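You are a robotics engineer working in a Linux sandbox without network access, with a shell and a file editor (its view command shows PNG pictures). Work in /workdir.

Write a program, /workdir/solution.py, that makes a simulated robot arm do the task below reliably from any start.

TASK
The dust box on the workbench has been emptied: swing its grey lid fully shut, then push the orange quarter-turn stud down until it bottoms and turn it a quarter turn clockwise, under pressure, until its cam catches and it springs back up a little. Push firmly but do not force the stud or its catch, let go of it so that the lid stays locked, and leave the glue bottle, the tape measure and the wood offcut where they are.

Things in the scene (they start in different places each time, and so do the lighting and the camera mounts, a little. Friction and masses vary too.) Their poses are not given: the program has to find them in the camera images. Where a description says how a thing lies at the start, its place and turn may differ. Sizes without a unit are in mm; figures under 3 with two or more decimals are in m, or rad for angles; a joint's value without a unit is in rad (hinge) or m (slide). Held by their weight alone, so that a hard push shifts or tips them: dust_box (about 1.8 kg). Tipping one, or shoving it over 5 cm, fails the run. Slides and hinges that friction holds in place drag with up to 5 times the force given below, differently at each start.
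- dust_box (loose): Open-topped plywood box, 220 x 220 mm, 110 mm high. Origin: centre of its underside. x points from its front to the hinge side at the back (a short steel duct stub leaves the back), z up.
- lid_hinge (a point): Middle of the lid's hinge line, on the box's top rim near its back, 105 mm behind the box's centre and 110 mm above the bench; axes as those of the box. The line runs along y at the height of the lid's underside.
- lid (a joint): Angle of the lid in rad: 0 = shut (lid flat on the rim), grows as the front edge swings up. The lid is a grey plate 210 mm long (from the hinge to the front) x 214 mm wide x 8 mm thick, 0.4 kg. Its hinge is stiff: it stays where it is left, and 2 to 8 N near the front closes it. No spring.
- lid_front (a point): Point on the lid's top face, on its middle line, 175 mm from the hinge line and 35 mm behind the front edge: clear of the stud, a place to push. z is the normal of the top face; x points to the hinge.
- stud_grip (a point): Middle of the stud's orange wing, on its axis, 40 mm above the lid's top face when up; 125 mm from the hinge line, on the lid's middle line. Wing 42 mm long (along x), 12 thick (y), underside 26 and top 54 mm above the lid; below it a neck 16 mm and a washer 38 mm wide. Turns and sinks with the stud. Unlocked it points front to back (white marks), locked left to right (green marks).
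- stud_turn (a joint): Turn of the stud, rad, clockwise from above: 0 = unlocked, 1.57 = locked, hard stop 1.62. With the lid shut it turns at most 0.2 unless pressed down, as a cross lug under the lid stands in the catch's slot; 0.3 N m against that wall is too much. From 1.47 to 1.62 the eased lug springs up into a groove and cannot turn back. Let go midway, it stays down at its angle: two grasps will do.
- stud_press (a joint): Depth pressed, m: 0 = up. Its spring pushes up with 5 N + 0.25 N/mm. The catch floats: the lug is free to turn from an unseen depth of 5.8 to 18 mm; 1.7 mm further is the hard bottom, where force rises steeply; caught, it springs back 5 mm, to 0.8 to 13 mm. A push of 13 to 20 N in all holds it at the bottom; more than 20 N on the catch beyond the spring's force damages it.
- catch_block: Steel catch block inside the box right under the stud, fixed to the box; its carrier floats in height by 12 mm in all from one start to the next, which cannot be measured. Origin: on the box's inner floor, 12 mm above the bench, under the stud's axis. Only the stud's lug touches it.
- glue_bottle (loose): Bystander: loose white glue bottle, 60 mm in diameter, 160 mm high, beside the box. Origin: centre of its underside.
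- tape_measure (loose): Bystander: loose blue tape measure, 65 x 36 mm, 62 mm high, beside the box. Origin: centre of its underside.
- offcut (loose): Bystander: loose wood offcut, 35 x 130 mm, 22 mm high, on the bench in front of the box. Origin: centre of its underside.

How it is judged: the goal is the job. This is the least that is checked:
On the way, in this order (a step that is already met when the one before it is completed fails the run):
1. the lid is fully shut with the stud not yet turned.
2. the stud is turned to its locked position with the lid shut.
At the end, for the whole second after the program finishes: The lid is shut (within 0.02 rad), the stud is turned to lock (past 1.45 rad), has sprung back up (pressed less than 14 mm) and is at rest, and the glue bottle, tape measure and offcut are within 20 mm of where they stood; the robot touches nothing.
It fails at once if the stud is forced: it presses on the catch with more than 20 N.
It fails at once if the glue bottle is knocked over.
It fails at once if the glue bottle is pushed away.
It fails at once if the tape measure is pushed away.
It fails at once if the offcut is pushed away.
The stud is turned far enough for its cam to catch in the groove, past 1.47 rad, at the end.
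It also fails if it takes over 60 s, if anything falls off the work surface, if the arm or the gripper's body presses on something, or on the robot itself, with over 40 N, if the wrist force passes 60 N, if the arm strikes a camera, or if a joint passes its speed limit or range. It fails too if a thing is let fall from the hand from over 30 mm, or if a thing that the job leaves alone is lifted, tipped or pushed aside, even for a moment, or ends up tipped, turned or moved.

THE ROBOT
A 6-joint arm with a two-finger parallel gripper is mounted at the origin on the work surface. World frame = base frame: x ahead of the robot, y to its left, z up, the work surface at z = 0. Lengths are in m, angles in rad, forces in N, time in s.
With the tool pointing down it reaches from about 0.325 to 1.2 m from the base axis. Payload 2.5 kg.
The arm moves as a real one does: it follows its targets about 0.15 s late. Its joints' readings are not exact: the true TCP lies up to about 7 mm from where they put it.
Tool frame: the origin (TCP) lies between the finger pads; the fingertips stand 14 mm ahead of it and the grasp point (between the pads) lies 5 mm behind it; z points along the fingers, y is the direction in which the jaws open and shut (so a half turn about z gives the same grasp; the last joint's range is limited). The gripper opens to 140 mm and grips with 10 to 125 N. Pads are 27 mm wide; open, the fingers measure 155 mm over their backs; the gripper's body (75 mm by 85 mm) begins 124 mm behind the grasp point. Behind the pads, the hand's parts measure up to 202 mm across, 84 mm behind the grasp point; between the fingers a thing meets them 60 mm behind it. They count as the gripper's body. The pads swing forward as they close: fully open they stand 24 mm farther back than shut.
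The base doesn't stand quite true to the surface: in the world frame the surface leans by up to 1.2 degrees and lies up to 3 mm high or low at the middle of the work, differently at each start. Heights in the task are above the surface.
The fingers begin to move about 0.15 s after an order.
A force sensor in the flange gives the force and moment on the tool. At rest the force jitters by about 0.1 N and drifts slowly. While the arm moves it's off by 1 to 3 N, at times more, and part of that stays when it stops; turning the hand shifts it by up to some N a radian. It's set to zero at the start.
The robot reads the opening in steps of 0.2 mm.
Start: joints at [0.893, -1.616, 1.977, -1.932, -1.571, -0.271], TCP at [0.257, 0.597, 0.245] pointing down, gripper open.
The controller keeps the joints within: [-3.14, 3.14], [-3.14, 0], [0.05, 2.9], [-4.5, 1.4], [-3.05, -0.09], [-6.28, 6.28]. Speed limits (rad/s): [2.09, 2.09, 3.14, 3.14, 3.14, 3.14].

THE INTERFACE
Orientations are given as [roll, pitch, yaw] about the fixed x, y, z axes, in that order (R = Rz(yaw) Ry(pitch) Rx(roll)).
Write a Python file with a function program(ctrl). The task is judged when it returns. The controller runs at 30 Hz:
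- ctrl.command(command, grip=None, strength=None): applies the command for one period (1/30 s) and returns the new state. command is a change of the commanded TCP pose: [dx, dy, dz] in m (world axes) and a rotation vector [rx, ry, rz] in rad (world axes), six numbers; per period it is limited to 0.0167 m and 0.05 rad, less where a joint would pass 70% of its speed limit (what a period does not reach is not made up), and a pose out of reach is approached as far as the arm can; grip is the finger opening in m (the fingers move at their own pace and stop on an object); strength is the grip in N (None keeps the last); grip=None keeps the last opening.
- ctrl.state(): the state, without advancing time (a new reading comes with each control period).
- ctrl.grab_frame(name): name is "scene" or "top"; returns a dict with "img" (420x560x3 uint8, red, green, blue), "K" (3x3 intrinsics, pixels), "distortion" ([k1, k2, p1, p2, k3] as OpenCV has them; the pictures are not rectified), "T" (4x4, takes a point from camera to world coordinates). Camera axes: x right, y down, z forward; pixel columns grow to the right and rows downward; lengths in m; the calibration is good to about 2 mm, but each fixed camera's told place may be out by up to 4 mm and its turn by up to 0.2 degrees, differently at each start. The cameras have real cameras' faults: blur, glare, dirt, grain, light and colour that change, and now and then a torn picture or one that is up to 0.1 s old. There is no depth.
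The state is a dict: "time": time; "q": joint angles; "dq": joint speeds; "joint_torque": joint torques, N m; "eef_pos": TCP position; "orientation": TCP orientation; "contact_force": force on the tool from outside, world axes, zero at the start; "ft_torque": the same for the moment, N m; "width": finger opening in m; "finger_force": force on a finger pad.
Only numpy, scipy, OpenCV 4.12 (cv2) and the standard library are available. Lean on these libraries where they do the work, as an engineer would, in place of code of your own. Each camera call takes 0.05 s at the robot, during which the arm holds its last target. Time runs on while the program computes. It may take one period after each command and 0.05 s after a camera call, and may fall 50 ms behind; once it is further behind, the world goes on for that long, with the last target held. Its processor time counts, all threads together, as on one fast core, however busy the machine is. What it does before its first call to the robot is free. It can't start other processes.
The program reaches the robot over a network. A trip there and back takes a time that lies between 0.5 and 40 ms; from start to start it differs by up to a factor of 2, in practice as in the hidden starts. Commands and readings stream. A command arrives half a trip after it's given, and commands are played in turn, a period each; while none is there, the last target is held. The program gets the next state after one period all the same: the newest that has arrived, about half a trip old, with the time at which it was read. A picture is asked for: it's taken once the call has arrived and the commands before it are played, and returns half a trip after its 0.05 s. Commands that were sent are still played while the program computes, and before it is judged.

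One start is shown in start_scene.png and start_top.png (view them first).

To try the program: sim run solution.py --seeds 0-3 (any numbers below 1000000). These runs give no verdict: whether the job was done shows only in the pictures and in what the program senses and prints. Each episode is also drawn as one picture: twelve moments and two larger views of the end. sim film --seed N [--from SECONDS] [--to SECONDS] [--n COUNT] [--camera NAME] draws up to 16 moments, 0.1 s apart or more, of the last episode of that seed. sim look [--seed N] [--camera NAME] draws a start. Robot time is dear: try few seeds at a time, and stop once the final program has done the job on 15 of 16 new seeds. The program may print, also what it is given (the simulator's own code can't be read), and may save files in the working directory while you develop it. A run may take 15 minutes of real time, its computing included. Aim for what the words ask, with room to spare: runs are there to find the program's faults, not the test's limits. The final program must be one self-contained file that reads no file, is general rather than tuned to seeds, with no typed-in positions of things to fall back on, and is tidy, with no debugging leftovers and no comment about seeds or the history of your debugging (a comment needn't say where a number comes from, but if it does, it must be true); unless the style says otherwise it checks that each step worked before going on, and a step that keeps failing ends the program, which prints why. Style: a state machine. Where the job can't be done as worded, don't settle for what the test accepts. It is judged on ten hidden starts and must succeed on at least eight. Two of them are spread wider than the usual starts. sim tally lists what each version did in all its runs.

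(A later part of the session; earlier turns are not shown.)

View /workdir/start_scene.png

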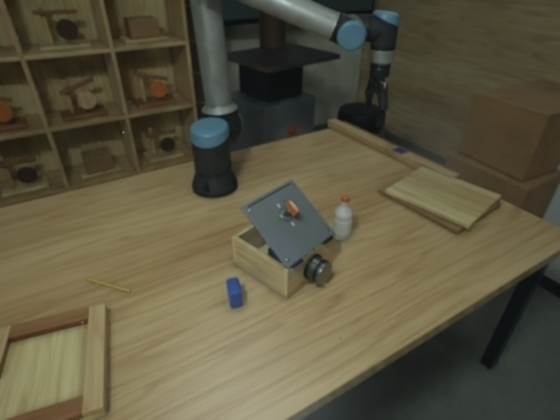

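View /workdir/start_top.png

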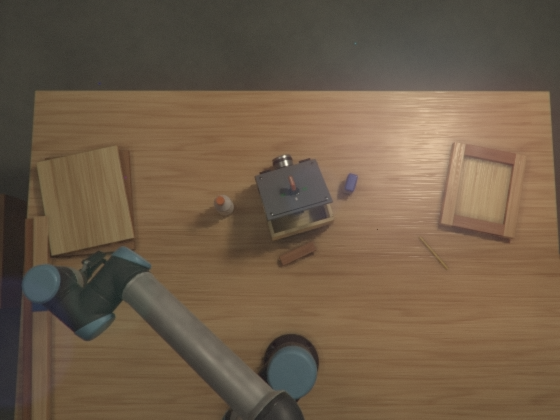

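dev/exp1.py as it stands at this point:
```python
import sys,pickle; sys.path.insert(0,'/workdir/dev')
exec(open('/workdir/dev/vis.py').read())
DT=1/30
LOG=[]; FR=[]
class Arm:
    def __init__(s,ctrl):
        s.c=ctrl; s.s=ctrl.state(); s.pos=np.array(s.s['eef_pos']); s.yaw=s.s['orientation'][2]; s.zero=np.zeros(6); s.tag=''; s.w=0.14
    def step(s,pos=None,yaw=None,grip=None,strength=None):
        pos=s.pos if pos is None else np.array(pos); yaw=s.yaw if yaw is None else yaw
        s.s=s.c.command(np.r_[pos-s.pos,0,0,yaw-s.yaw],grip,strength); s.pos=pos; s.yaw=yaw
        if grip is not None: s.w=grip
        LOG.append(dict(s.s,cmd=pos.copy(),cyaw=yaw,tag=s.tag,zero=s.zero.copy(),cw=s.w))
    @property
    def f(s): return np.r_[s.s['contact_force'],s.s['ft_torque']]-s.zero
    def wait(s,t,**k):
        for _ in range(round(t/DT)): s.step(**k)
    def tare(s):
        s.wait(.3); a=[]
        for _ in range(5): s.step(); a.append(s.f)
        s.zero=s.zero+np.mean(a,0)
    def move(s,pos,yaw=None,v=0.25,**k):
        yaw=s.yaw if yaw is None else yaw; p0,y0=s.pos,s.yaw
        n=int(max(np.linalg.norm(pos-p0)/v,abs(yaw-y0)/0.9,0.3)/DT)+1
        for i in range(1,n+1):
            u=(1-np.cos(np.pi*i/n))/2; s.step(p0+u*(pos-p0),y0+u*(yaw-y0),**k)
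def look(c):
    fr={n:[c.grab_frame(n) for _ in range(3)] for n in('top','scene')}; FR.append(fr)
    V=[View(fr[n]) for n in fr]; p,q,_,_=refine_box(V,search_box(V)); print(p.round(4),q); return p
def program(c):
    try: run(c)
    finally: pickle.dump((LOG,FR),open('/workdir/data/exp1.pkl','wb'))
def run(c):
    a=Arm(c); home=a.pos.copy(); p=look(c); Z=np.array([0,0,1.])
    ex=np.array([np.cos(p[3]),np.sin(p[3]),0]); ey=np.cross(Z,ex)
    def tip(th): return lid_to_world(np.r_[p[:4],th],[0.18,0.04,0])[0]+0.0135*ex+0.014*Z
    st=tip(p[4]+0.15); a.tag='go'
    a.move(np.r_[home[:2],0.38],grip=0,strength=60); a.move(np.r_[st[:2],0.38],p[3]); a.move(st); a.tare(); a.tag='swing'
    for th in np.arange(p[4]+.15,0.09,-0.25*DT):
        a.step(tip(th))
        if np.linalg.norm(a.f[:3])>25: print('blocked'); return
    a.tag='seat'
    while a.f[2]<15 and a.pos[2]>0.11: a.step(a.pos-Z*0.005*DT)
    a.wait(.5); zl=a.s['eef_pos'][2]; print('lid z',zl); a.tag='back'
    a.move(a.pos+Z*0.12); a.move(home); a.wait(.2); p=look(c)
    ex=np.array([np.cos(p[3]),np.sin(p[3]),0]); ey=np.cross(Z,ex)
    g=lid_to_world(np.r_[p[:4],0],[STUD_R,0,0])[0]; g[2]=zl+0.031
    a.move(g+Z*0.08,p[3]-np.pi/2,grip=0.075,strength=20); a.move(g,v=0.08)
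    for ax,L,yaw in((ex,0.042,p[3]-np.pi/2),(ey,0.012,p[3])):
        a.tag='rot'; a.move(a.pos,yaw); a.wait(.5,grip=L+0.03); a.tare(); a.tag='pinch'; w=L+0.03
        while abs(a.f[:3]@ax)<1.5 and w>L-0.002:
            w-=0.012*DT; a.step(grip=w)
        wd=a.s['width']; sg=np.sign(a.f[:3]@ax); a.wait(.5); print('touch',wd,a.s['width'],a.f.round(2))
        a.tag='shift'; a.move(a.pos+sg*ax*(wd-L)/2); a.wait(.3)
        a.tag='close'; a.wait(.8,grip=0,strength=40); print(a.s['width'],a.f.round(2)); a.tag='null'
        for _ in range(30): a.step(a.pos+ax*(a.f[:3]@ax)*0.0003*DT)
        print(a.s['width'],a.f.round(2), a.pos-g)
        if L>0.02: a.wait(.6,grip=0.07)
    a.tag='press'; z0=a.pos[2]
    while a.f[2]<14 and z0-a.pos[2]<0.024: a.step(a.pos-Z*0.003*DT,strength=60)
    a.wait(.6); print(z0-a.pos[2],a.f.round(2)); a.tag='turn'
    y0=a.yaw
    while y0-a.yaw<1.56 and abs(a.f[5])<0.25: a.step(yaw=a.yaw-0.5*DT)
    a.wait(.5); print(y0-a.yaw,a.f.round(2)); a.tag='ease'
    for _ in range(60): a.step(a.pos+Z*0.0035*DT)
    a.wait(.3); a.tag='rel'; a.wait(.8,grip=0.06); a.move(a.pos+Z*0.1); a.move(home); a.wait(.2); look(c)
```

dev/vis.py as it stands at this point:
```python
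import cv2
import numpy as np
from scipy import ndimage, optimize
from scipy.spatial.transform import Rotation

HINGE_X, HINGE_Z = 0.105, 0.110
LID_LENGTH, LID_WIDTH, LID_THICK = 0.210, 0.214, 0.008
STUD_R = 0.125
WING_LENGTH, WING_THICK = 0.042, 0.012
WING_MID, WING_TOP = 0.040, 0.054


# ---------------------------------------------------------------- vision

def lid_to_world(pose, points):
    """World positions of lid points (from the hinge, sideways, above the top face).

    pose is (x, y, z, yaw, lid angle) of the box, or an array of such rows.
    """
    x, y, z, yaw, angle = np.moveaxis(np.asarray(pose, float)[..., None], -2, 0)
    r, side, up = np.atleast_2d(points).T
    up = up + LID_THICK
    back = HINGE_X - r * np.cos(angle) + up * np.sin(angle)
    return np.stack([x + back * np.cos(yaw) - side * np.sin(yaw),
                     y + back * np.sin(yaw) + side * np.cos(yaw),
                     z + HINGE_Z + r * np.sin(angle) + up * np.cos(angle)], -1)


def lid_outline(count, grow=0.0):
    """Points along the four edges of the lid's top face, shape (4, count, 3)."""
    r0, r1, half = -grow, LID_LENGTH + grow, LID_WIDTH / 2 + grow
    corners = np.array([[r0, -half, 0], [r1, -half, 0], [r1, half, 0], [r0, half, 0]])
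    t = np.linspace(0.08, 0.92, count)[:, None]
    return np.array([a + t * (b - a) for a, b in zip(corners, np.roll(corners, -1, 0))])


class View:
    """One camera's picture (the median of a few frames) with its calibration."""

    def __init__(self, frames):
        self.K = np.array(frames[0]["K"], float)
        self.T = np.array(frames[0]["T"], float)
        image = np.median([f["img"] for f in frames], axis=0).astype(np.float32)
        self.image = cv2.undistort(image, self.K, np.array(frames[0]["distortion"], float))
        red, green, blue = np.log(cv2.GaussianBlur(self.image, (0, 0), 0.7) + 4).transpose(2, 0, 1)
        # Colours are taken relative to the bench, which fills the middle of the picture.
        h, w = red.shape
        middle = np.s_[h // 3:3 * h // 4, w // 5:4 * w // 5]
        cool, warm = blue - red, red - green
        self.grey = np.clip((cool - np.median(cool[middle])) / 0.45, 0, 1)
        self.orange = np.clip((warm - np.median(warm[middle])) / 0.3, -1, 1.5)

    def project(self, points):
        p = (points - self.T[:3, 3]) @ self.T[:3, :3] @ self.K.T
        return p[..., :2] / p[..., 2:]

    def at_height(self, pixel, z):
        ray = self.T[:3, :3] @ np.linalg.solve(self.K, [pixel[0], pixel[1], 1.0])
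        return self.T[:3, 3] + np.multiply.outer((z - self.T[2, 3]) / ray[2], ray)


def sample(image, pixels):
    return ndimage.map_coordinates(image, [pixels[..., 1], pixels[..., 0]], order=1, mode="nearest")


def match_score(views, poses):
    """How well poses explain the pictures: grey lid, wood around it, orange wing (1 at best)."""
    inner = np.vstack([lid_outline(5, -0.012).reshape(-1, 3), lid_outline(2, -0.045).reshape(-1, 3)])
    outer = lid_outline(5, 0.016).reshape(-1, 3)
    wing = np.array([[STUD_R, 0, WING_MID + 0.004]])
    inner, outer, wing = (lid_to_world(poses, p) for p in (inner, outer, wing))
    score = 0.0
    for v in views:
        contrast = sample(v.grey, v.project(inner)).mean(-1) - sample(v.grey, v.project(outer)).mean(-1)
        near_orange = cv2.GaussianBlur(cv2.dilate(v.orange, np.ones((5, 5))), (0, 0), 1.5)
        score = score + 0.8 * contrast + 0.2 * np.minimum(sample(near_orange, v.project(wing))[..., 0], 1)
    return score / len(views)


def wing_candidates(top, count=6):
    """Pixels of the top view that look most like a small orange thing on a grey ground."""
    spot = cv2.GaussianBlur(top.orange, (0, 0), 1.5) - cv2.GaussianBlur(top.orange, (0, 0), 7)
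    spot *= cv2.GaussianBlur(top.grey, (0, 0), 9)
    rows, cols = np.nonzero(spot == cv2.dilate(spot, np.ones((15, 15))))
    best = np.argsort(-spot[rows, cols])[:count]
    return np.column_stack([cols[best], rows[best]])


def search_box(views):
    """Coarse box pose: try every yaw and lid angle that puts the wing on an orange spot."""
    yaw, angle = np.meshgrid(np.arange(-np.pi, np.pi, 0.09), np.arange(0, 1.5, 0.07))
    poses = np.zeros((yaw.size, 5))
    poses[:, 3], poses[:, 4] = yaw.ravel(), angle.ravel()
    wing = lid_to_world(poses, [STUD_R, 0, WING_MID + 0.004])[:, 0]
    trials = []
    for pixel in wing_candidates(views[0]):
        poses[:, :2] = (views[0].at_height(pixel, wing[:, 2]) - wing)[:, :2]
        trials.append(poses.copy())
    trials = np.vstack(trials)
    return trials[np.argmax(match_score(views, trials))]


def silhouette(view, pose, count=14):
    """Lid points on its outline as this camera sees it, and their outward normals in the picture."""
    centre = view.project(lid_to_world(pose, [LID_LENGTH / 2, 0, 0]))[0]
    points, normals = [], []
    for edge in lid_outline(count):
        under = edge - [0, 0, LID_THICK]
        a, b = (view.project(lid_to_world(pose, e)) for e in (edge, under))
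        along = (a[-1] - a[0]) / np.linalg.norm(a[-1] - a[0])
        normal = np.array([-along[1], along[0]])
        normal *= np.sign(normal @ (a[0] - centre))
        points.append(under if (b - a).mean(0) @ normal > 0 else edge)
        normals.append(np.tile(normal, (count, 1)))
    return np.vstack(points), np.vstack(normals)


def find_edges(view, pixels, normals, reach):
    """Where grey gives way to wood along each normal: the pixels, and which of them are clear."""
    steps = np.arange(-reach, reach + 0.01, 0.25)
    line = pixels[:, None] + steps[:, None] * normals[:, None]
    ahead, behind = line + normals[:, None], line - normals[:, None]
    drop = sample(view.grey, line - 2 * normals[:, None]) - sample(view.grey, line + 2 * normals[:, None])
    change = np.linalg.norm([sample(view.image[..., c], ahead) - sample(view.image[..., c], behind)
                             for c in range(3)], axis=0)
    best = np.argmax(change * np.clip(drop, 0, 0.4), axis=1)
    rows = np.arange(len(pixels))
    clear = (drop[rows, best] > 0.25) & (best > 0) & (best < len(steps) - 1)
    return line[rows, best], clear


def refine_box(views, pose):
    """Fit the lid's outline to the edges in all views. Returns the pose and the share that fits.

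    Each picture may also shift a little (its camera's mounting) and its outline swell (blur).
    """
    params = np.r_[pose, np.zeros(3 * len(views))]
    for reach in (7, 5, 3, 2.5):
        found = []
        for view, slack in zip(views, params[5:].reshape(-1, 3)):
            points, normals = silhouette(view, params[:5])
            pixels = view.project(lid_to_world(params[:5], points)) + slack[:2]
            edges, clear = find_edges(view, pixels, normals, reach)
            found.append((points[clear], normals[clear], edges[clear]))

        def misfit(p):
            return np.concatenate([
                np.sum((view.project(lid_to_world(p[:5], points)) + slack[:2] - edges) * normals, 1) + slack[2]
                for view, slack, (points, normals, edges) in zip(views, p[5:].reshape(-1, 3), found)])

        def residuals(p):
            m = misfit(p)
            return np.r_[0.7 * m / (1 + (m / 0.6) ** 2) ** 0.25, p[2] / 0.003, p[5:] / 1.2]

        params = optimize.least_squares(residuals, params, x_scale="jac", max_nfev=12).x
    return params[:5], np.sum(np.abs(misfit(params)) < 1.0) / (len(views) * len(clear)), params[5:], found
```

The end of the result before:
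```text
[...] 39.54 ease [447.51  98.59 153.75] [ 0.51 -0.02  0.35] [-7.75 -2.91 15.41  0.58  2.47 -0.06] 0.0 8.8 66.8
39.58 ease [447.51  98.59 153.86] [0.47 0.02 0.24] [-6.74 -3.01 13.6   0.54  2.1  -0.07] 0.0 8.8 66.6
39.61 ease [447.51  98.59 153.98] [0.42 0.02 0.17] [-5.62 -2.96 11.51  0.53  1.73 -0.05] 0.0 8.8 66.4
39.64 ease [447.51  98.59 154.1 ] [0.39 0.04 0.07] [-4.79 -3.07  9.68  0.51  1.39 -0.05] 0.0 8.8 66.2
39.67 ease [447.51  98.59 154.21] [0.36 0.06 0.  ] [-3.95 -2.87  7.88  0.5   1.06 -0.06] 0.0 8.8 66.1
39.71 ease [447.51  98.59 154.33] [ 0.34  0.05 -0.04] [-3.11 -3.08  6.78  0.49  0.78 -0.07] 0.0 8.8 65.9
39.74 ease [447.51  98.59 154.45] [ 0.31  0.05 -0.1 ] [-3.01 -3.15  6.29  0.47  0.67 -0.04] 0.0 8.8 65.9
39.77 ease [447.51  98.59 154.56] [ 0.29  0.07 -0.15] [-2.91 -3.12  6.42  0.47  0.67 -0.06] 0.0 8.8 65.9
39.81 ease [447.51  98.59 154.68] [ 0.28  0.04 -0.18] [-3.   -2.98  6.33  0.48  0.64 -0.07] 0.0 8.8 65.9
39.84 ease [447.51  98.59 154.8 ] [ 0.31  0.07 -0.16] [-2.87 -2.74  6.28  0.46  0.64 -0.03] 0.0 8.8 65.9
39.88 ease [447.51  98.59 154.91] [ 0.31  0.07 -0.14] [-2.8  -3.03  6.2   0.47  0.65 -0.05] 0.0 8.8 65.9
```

```bash
cd /workdir; cat > dev/head.txt <<'E'
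"""Shut the dust box's lid and lock it with its quarter-turn stud.

The cameras find the box, the fingers find the stud's axis by touch, and the stud is pressed
and turned under force control. Job is the state machine. Units are m, rad, N and s.
"""
import cv2
import numpy as np
from scipy import ndimage, optimize

# The box, as the task describes it.
HINGE_X, HINGE_Z = 0.105, 0.110
LID_LENGTH, LID_WIDTH, LID_THICK = 0.210, 0.214, 0.008
STUD_R = 0.125                          # from the hinge line to the stud's axis
WING_LENGTH, WING_THICK = 0.042, 0.012
WING_SEEN = 0.044                       # height above the lid at which the cameras look for it
SPRING_PRELOAD, SPRING_RATE = 5.0, 250.0
BOTTOM_MIN, BOTTOM_MAX = 0.0075, 0.0197
CATCH_ANGLE, STOP_ANGLE = 1.47, 1.62

# The robot.
DT = 1 / 30
UP = np.array([0.0, 0.0, 1.0])
TIP_AHEAD, PAD_HALF_WIDTH = 0.014, 0.0135
TRAVEL_Z = 0.38                         # clears the lid however far it is open

# How the job is done.
PUSH_POINT = (0.180, 0.035, 0.0)        # on the lid, near its front and beside the stud
GRASP_HEIGHT = 0.031                    # fingertips above the lid, with the stud up
GRASP_ANGLE = 0.03                      # keeps the grasp from loading the stud's unlocked stop
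LOCK_ANGLE = 1.56
GRIP_FORCE, PRESS_FORCE, PRESS_LIMIT = 50.0, 16.5, 24.0
MAX_TRIES = 3
DEADLINE = 57.5


E
cat > dev/tail.txt <<'E'
def wing_is_across(top, pose):
    """Whether the orange wing lies left to right rather than front to back."""
    reach = np.array([-0.016, -0.012, 0.012, 0.016])[:, None]
    centre = np.array([STUD_R, 0, WING_SEEN])
    nudges = np.mgrid[-3:4, -3:4].reshape(2, -1).T[:, None]
    along, across = (
        sample(top.orange, top.project(lid_to_world(pose, centre + reach * axis)) + nudges).mean(1).max()
        for axis in np.eye(3)[:2])
    return across > along


# ---------------------------------------------------------------- arm

class StepFailed(Exception):
    """A step did not work; resume is the state to try again from."""

    def __init__(self, reason, resume):
        super().__init__(reason)
        self.resume = resume


class OutOfTime(Exception):
    pass


def heading(yaw):
    return np.array([np.cos(yaw), np.sin(yaw), 0.0])


def wrap(angle):
    return (angle + np.pi) % (2 * np.pi) - np.pi


def ease_in_out(duration):
    """Progress from 0 to 1, one value per control period."""
    count = int(max(duration, 0.3) / DT) + 1
    return (1 - np.cos(np.pi * np.arange(1, count + 1) / count)) / 2


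class Arm:
    """The arm with its tool pointing down; pos and yaw are the commanded pose."""

    def __init__(self, ctrl):
        self.ctrl = ctrl
        self.state = ctrl.state()
        self.pos = np.array(self.state["eef_pos"], float)
        self.yaw = float(self.state["orientation"][2])
        self.zero = np.zeros(6)
        self.deadline = DEADLINE

    @property
    def wrench(self):
        return np.r_[self.state["contact_force"], self.state["ft_torque"]] - self.zero

    @property
    def force(self):
        return self.wrench[:3]

    @property
    def height(self):
        return self.state["eef_pos"][2]

    def step(self, shift=(0, 0, 0), turn=0.0, grip=None, strength=None):
        self.state = self.ctrl.command(np.r_[shift, 0, 0, turn], grip=grip, strength=strength)
        self.pos = self.pos + shift
        self.yaw += turn
        if self.state["time"] > self.deadline:
            raise OutOfTime

    def wait(self, duration, **fingers):
        """Hold still; returns the mean wrench."""
        readings = []
        for _ in range(round(duration / DT)):
            self.step(**fingers)
            readings.append(self.wrench)
        return np.mean(readings, axis=0)

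    def tare(self):
        self.wait(0.3)
        self.zero = self.zero + self.wait(0.17)

    def move(self, goal, turn=0.0, speed=0.2, force_limit=np.inf, **fingers):
        """Straight move; stops and returns False if the force passes the limit."""
        start, yaw = self.pos, self.yaw
        for u in ease_in_out(max(np.linalg.norm(goal - start) / speed, abs(turn) / 0.9)):
            self.step(start + u * (goal - start) - self.pos, yaw + u * turn - self.yaw, **fingers)
            if np.linalg.norm(self.force) > force_limit:
                return False
        return True

    def travel(self, goal, yaw=None, **fingers):
        """Long move in free air, on an arc around the base so that it stays within reach."""
        start, end = (np.array([np.hypot(p[0], p[1]), np.arctan2(p[1], p[0]), p[2]]) for p in (self.pos, goal))
        start_yaw, turn = self.yaw, 0.0 if yaw is None else wrap(yaw - self.yaw)
        change = end - start
        length = np.linalg.norm(change * [1, max(start[0], end[0]), 1])
        for u in ease_in_out(max(length / 0.3, abs(turn) / 0.9, abs(turn - change[1]) / 1.3)):
            radius, bearing, z = start + u * change
            self.step(radius * heading(bearing) + z * UP - self.pos, start_yaw + u * turn - self.yaw, **fingers)

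    def rise_to(self, z, **fingers):
        if z > self.pos[2] + 0.001:
            self.move(np.r_[self.pos[:2], z], speed=0.25, **fingers)

    def comply(self, sink, turn=0.0):
        """One period of sinking at a given speed while giving way to sideways force."""
        sideways = np.clip(0.0006 * self.force[:2], -0.004, 0.004)
        self.step(np.r_[sideways, -sink] * DT, turn)

    def hold_pressure(self, turn=0.0):
        """One period of regulating the downward push to PRESS_FORCE."""
        self.comply(0.00012 * (PRESS_FORCE - self.force[2]), turn)


# ---------------------------------------------------------------- state machine

class Job:
    """Each state is a method that checks its own result and returns the next state."""

    def __init__(self, ctrl):
        self.ctrl = ctrl
        self.arm = Arm(ctrl)
        self.park = self.arm.pos.copy()     # where the arm is out of the cameras' way
        self.box = None                     # x, y, z, yaw, lid angle
        self.lid_touch_z = None             # TCP height with the fingertips on the shut lid
        self.zero_unlocked = self.zero_locked = None    # force sensor's zero at both ends of the turn
        self.top_z = self.bottom_z = None   # TCP height with the stud up, and at its bottom
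        self.unlocked_yaw = None            # tool yaw that matches the unlocked wing
        self.lock_angle = LOCK_ANGLE

    def run(self):
        state, failures = self.find_box, {}
        try:
            while state is not None:
                try:
                    state = state()
                except StepFailed as failure:
                    name = state.__name__
                    failures[name] = failures.get(name, 0) + 1
                    if failures[name] >= MAX_TRIES:
                        return self.give_up(f"{name} failed {MAX_TRIES} times: {failure}")
                    print(f"{name}: {failure}; trying again")
                    state = failure.resume
        except OutOfTime:
            return self.give_up(f"out of time in {state.__name__}")
        print("Done: the lid is shut and locked.")

    def give_up(self, reason):
        print(f"Stopped: {reason}")
        self.arm.deadline = np.inf
        self.let_go()

    def let_go(self):
        """Open the fingers if they are around the wing, and lift them clear."""
        arm = self.arm
        if arm.state["width"] > 0.004:
            arm.wait(0.5, grip=0.06)
        arm.rise_to(min(arm.pos[2] + 0.09, TRAVEL_Z))

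    @property
    def stud_angle(self):
        return self.unlocked_yaw - self.arm.yaw

    def observe(self, retry):
        """Take the arm out of the way and fit the box to both cameras' pictures."""
        arm = self.arm
        if np.linalg.norm(arm.pos - self.park) > 0.001:
            arm.travel(np.r_[self.park[:2], arm.pos[2]])
        views = [View([self.ctrl.grab_frame(name) for _ in range(3)]) for name in ("top", "scene")]
        pose, share = refine_box(views, search_box(views))
        score = match_score(views, pose)
        if share < 0.4 or score < 0.35:
            self.park = np.hypot(*self.park[:2]) * heading(np.arctan2(self.park[1], self.park[0]) + 0.25)
            self.park[2] = TRAVEL_Z
            arm.rise_to(TRAVEL_Z)
            raise StepFailed(f"no clear view of the box (edges {share:.2f}, colours {score:.2f})", retry)
        self.box = pose
        return views

    def find_box(self):
        self.observe(self.find_box)
        return self.shut_lid

    def shut_lid(self):
        """Push the lid along its arc with shut fingers until it seats on the rim."""
        arm, yaw = self.arm, self.box[3]

        def tcp_at(angle):
            contact = lid_to_world(np.r_[self.box[:4], angle], PUSH_POINT)[0]
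            return contact + PAD_HALF_WIDTH * heading(yaw) + TIP_AHEAD * UP

        def fail(reason):
            arm.rise_to(TRAVEL_Z)
            return StepFailed(reason, self.find_box)

        angle = max(self.box[4], 0.0) + 0.18
        arm.rise_to(TRAVEL_Z, grip=0.0, strength=GRIP_FORCE)
        arm.travel(np.r_[tcp_at(angle)[:2], TRAVEL_Z], yaw, grip=0.0)
        arm.move(tcp_at(angle))
        arm.tare()
        pushes = [0.0]
        while True:
            gap = angle * PUSH_POINT[0]
            if gap < 0.025 and arm.force[2] > max(9.0, np.median(pushes[-15:]) + 4.0):
                break
            if np.linalg.norm(arm.force) > 25.0:
                raise fail("the lid is blocked")
            if gap < -0.025:
                raise fail("the lid was not felt to seat")
            pushes.append(arm.force[2])
            angle -= np.interp(gap, [0.012, 0.042], [0.005, 0.05]) * DT / PUSH_POINT[0]
            arm.step(tcp_at(angle) - arm.pos)
        self.lid_touch_z = arm.height
        arm.step((arm.height - 0.0003 - arm.pos[2]) * UP)   # take back what the arm still lags
        arm.wait(0.3)
        arm.rise_to(arm.pos[2] + 0.11)
        return self.check_lid

    def check_lid(self):
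        self.observe(self.check_lid)
        if self.box[4] > 0.1:
            raise StepFailed(f"the lid is still {self.box[4]:.2f} rad open", self.shut_lid)
        return self.reach_stud

    def reach_stud(self):
        """Lower the open fingers over the two ends of the wing."""
        arm = self.arm
        goal = lid_to_world(self.box, [STUD_R, 0, 0])[0]
        goal[2] = self.lid_touch_z + GRASP_HEIGHT
        arm.travel(goal + 0.06 * UP, self.box[3] - np.pi / 2, grip=WING_LENGTH + 0.036, strength=10.0)
        self.unlocked_yaw = arm.yaw + np.pi / 2
        arm.move(goal + 0.035 * UP)
        arm.tare()
        if not arm.move(goal, speed=0.04, force_limit=6.0) or arm.wait(0.2)[2] > 3.5:
            self.let_go()
            raise StepFailed("a finger landed on the stud", self.check_lid)
        return self.centre_on_stud

    def centre_on_stud(self):
        """Find the stud's axis by touch: first along the wing, then across it."""
        arm, yaw = self.arm, self.box[3]
        self.zero_locked = self.centre_jaws(heading(yaw), WING_LENGTH)
        arm.move(arm.pos, self.stud_angle - GRASP_ANGLE, grip=WING_LENGTH + 0.02)
        arm.wait(0.2, grip=WING_THICK + 0.032)
        self.zero_unlocked = self.centre_jaws(heading(yaw + np.pi / 2), WING_THICK)
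        return self.grasp_wing

    def centre_jaws(self, axis, size):
        """Close slowly until one pad touches, then move over by the play that is left.

        Returns the force sensor's zero at this turn of the hand.
        """
        arm = self.arm
        arm.tare()
        opening = arm.state["width"]
        while arm.state["finger_force"] < 0.3 and abs(arm.force @ axis) < 1.2:
            if arm.state["width"] < size - 0.004:
                self.let_go()
                raise StepFailed("the wing is not between the fingers", self.check_lid)
            opening -= 0.014 * DT
            arm.step(grip=opening)
        touch = arm.state["width"]
        side = np.sign(arm.wait(0.2, grip=touch + 0.002)[:3] @ axis)
        arm.move(arm.pos + side * max(touch - size, 0.0) / 2 * axis, speed=0.03)
        return arm.zero

    def grasp_wing(self):
        arm = self.arm
        arm.wait(0.15)
        self.top_z = arm.height
        arm.wait(0.4, grip=0.0, strength=GRIP_FORCE)
        for _ in range(10):
            arm.comply(0.0)
        if abs(arm.state["width"] - WING_THICK) > 0.006 or arm.state["finger_force"] < GRIP_FORCE / 2:
            self.let_go()
            raise StepFailed("the wing is not held", self.check_lid)
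        return self.press_stud

    def press_stud(self):
        """Sink against the spring until the force rises steeply, then settle at PRESS_FORCE."""
        arm = self.arm
        bottomed, steady = False, 0
        while steady < 8:
            depth, push = self.top_z - arm.height, arm.force[2]
            if depth > BOTTOM_MAX + 0.004 or push > PRESS_LIMIT:
                self.let_go()
                raise StepFailed(f"no proper bottom ({push:.0f} N at {depth * 1000:.0f} mm)", self.check_lid)
            bottomed = bottomed or push > SPRING_PRELOAD + SPRING_RATE * depth + 2.5
            if bottomed:
                arm.hold_pressure()
            elif self.top_z - arm.pos[2] < BOTTOM_MIN - 0.0025:
                arm.comply(0.007)
            else:
                # The speed is such that the arm's lag just carries the push up to PRESS_FORCE.
                arm.comply(0.00027 * (PRESS_FORCE - push))
            steady = steady + 1 if abs(push - PRESS_FORCE) < 1.5 else 0
        self.bottom_z = arm.height
        if self.top_z - self.bottom_z < BOTTOM_MIN - 0.0025:
            self.let_go()
            raise StepFailed("the stud jams short of its bottom", self.check_lid)
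        return self.turn_stud

    def turn_stud(self):
        """Turn clockwise under pressure, slowly where the lug could meet a wall or the stop."""
        arm = self.arm
        while self.stud_angle < self.lock_angle:
            angle = self.stud_angle
            share = (angle - GRASP_ANGLE) / (np.pi / 2 - GRASP_ANGLE)
            arm.zero = self.zero_unlocked + share * (self.zero_locked - self.zero_unlocked)
            if arm.wrench[5] > (0.25 if angle < 0.3 else 0.4):
                arm.move(arm.pos, 0.02)
                if angle > CATCH_ANGLE:
                    break
                raise StepFailed(f"the stud resists at {angle:.2f} rad", self.press_stud)
            arm.hold_pressure(-np.interp(angle, [0.28, 0.45, 1.3, 1.5], [0.2, 0.8, 0.8, 0.15]) * DT)
        for _ in range(9):
            arm.hold_pressure()
        self.bottom_z = arm.height
        return self.ease_off

    def ease_off(self):
        """Rise with the stud. Only in the groove does its spring keep pushing this far up."""
        arm = self.arm
        while arm.height - self.bottom_z < 0.0048:
            if arm.force[2] < 1.0:
                self.lock_angle = min(self.lock_angle + 0.04, STOP_ANGLE + 0.02)
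                raise StepFailed("the stud did not spring back", self.press_stud)
            arm.comply(-0.003)
        return self.release

    def release(self):
        self.let_go()
        if self.arm.state["finger_force"] > 0.5:
            raise StepFailed("the fingers still touch something", self.release)
        return self.check_lock

    def check_lock(self):
        top, _ = self.observe(self.check_lock)
        if self.box[4] > 0.1 or not wing_is_across(top, self.box):
            raise StepFailed("the lid does not look shut and locked", self.check_lock)
        return None


def program(ctrl):
    Job(ctrl).run()
E
python3 - <<'E'
v=open('dev/vis.py').read()
v=v[v.index('# ------'):].replace('WING_MID + 0.004','WING_SEEN').replace(', params[5:], found\n','\n')
open('solution.py','w').write(open('dev/head.txt').read()+v+'\n\n'+open('dev/tail.txt').read())
E
cat > dev/logrun.py <<'E'
import pickle,time,sys
exec(open('/workdir/solution.py').read())
LOG=[];FR=[];TAG=['']
_step=Arm.step
def step(s,*a,**k):
    try: _step(s,*a,**k)
    finally: LOG.append(dict(s.state,cmd=s.pos.copy(),cyaw=s.yaw,tag=TAG[0],zero=s.zero.copy()))
Arm.step=step
def tagged(n):
    f=getattr(Job,n)
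    def g(s): TAG[0]=n; return f(s)
    g.__name__=n; setattr(Job,n,g)
for n in 'find_box shut_lid check_lid reach_stud centre_on_stud grasp_wing press_stud turn_stud ease_off release check_lock'.split(): tagged(n)
_vi=View.__init__
def vi(s,fr): FR.append(fr); _vi(s,fr)
View.__init__=vi
_rb=refine_box
def refine_box(v,p):
    r=_rb(v,p); print('fit',np.round(r[0],3).tolist(),'%.2f %.2f'%(r[1],match_score(v,r[0]))); return r
def program(c):
    j=Job(c)
    try: j.run()
    finally:
        fn='/workdir/data/r_%d.pkl'%(time.time()*1000%1e8); pickle.dump((LOG,FR),open(fn,'wb')); print(fn)
    W=lambda *t:np.array([np.r_[l['contact_force'],l['ft_torque']]-l['zero'] for l in LOG if l['tag'] in t])
    P=lambda *t:np.array([l['cmd'] for l in LOG if l['tag'] in t])
    s=W('shut_lid')[-130:]; print('lid drag %.1f peak %.1f zerr %.1f'%(np.median(s[:,2]),s[:,2].max(),1e3*(j.lid_touch_z-.132)))
    c_=P('centre_on_stud'); print('centre shift',(1e3*(c_[-1]-c_[0])).round(1),'touch peak %.1f'%np.abs(W('centre_on_stud')[:,:2]).max(),'later',(1e3*(P('turn_stud')[-1]-c_[-1])).round(1))
    p,t,e,r=W('press_stud'),W('turn_stud'),W('ease_off'),W('release')
    print('press peak %.1f lat %.1f | turn Fz %.1f..%.1f lat %.1f Mz med %.2f max %.2f | grasp Mz %.2f | ease end %.1f | resid'%(p[:,2].max(),np.hypot(*p[:,:2].T).max(),t[:,2].min(),t[:,2].max(),np.hypot(*t[:,:2].T).max(),np.median(t[:,5]),t[:,5].max(),p[5,5],e[-1,2]),r[10:15].mean(0).round(2))
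E
sim run dev/logrun.py --seeds 0-2
```

```text
seed 0: ran (43.95 s, 0.3 s of it while the program computed)
  peaks (forces smoothed over 0.04 s; joint_speed as a share of its limit): {'wrist_N': 17.83, 'joint_speed': 0.44}
  printed:
    fit [0.549, 0.059, 0.002, 0.18, 0.604] 0.73 0.63
    fit [0.546, 0.061, 0.003, 0.162, -0.0] 0.78 0.64
    fit [0.547, 0.061, 0.003, 0.17, 0.004] 0.78 0.64
    Done: the lid is shut and locked.
    /workdir/data/r_15588454.pkl
    lid drag 2.9 peak 15.8 zerr 1.4
    centre shift [ 1.3 -0.1  0. ] touch peak 10.9 later [ -1.7   0.6 -13.9]
    press peak 15.9 lat 3.8 | turn Fz 14.2..19.2 lat 2.1 Mz med 0.13 max 0.15 | grasp Mz 0.09 | ease end 5.4 | resid [ 0.13  0.32 -0.59  0.01  0.01 -0.  ]
seed 1: ran (39.44 s, 0.37 s of it while the program computed)
  peaks (forces smoothed over 0.04 s; joint_speed as a share of its limit): {'wrist_N': 17.12, 'joint_speed': 0.44}
  printed:
    fit [0.56, 0.267, -0.001, 0.967, 0.507] 0.78 0.64
    fit [0.561, 0.269, -0.001, 0.956, 0.005] 0.71 0.63
    fit [0.561, 0.268, -0.001, 0.955, 0.005] 0.72 0.61
    Done: the lid is shut and locked.
    /workdir/data/r_15584391.pkl
    lid drag 3.4 peak 16.5 zerr -2.5
    centre shift [-1.8 -8.3  0. ] touch peak 7.8 later [ -2.3  -0.2 -12.1]
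    press peak 15.6 lat 3.9 | turn Fz 14.9..18.1 lat 1.8 Mz med 0.12 max 0.15 | grasp Mz 0.09 | ease end 5.2 | resid [-0.12  0.15 -0.49  0.01  0.    0.  ]
seed 2: ran (46.23 s, 0.34 s of it while the program computed)
  peaks (forces smoothed over 0.04 s; joint_speed as a share of its limit): {'wrist_N': 20.44, 'joint_speed': 0.44}
  printed:
    fit [0.464, -0.166, 0.0, -0.813, 0.66] 0.68 0.83
    fit [0.464, -0.162, 0.002, -0.823, -0.022] 0.88 0.78
    fit [0.465, -0.163, 0.002, -0.827, -0.016] 0.86 0.83
    Done: the lid is shut and locked.
    /workdir/data/r_15587807.pkl
    lid drag 3.3 peak 19.1 zerr -4.4
    centre shift [-6.5  1.5  0. ] touch peak 4.9 later [ -1.4   1.6 -11.1]
    press peak 16.0 lat 4.5 | turn Fz 14.8..17.6 lat 1.9 Mz med 0.07 max 0.09 | grasp Mz -0.07 | ease end 4.7 | resid [-0.41  0.51 -0.77 -0.01 -0.01 -0.  ]
seed 0 drawn, picture: /workdir/pics/film_20_0.png
seed 1 drawn, picture: /workdir/pics/film_20_1.png
seed 2 drawn, picture: /workdir/pics/film_20_2.png
3 run
```

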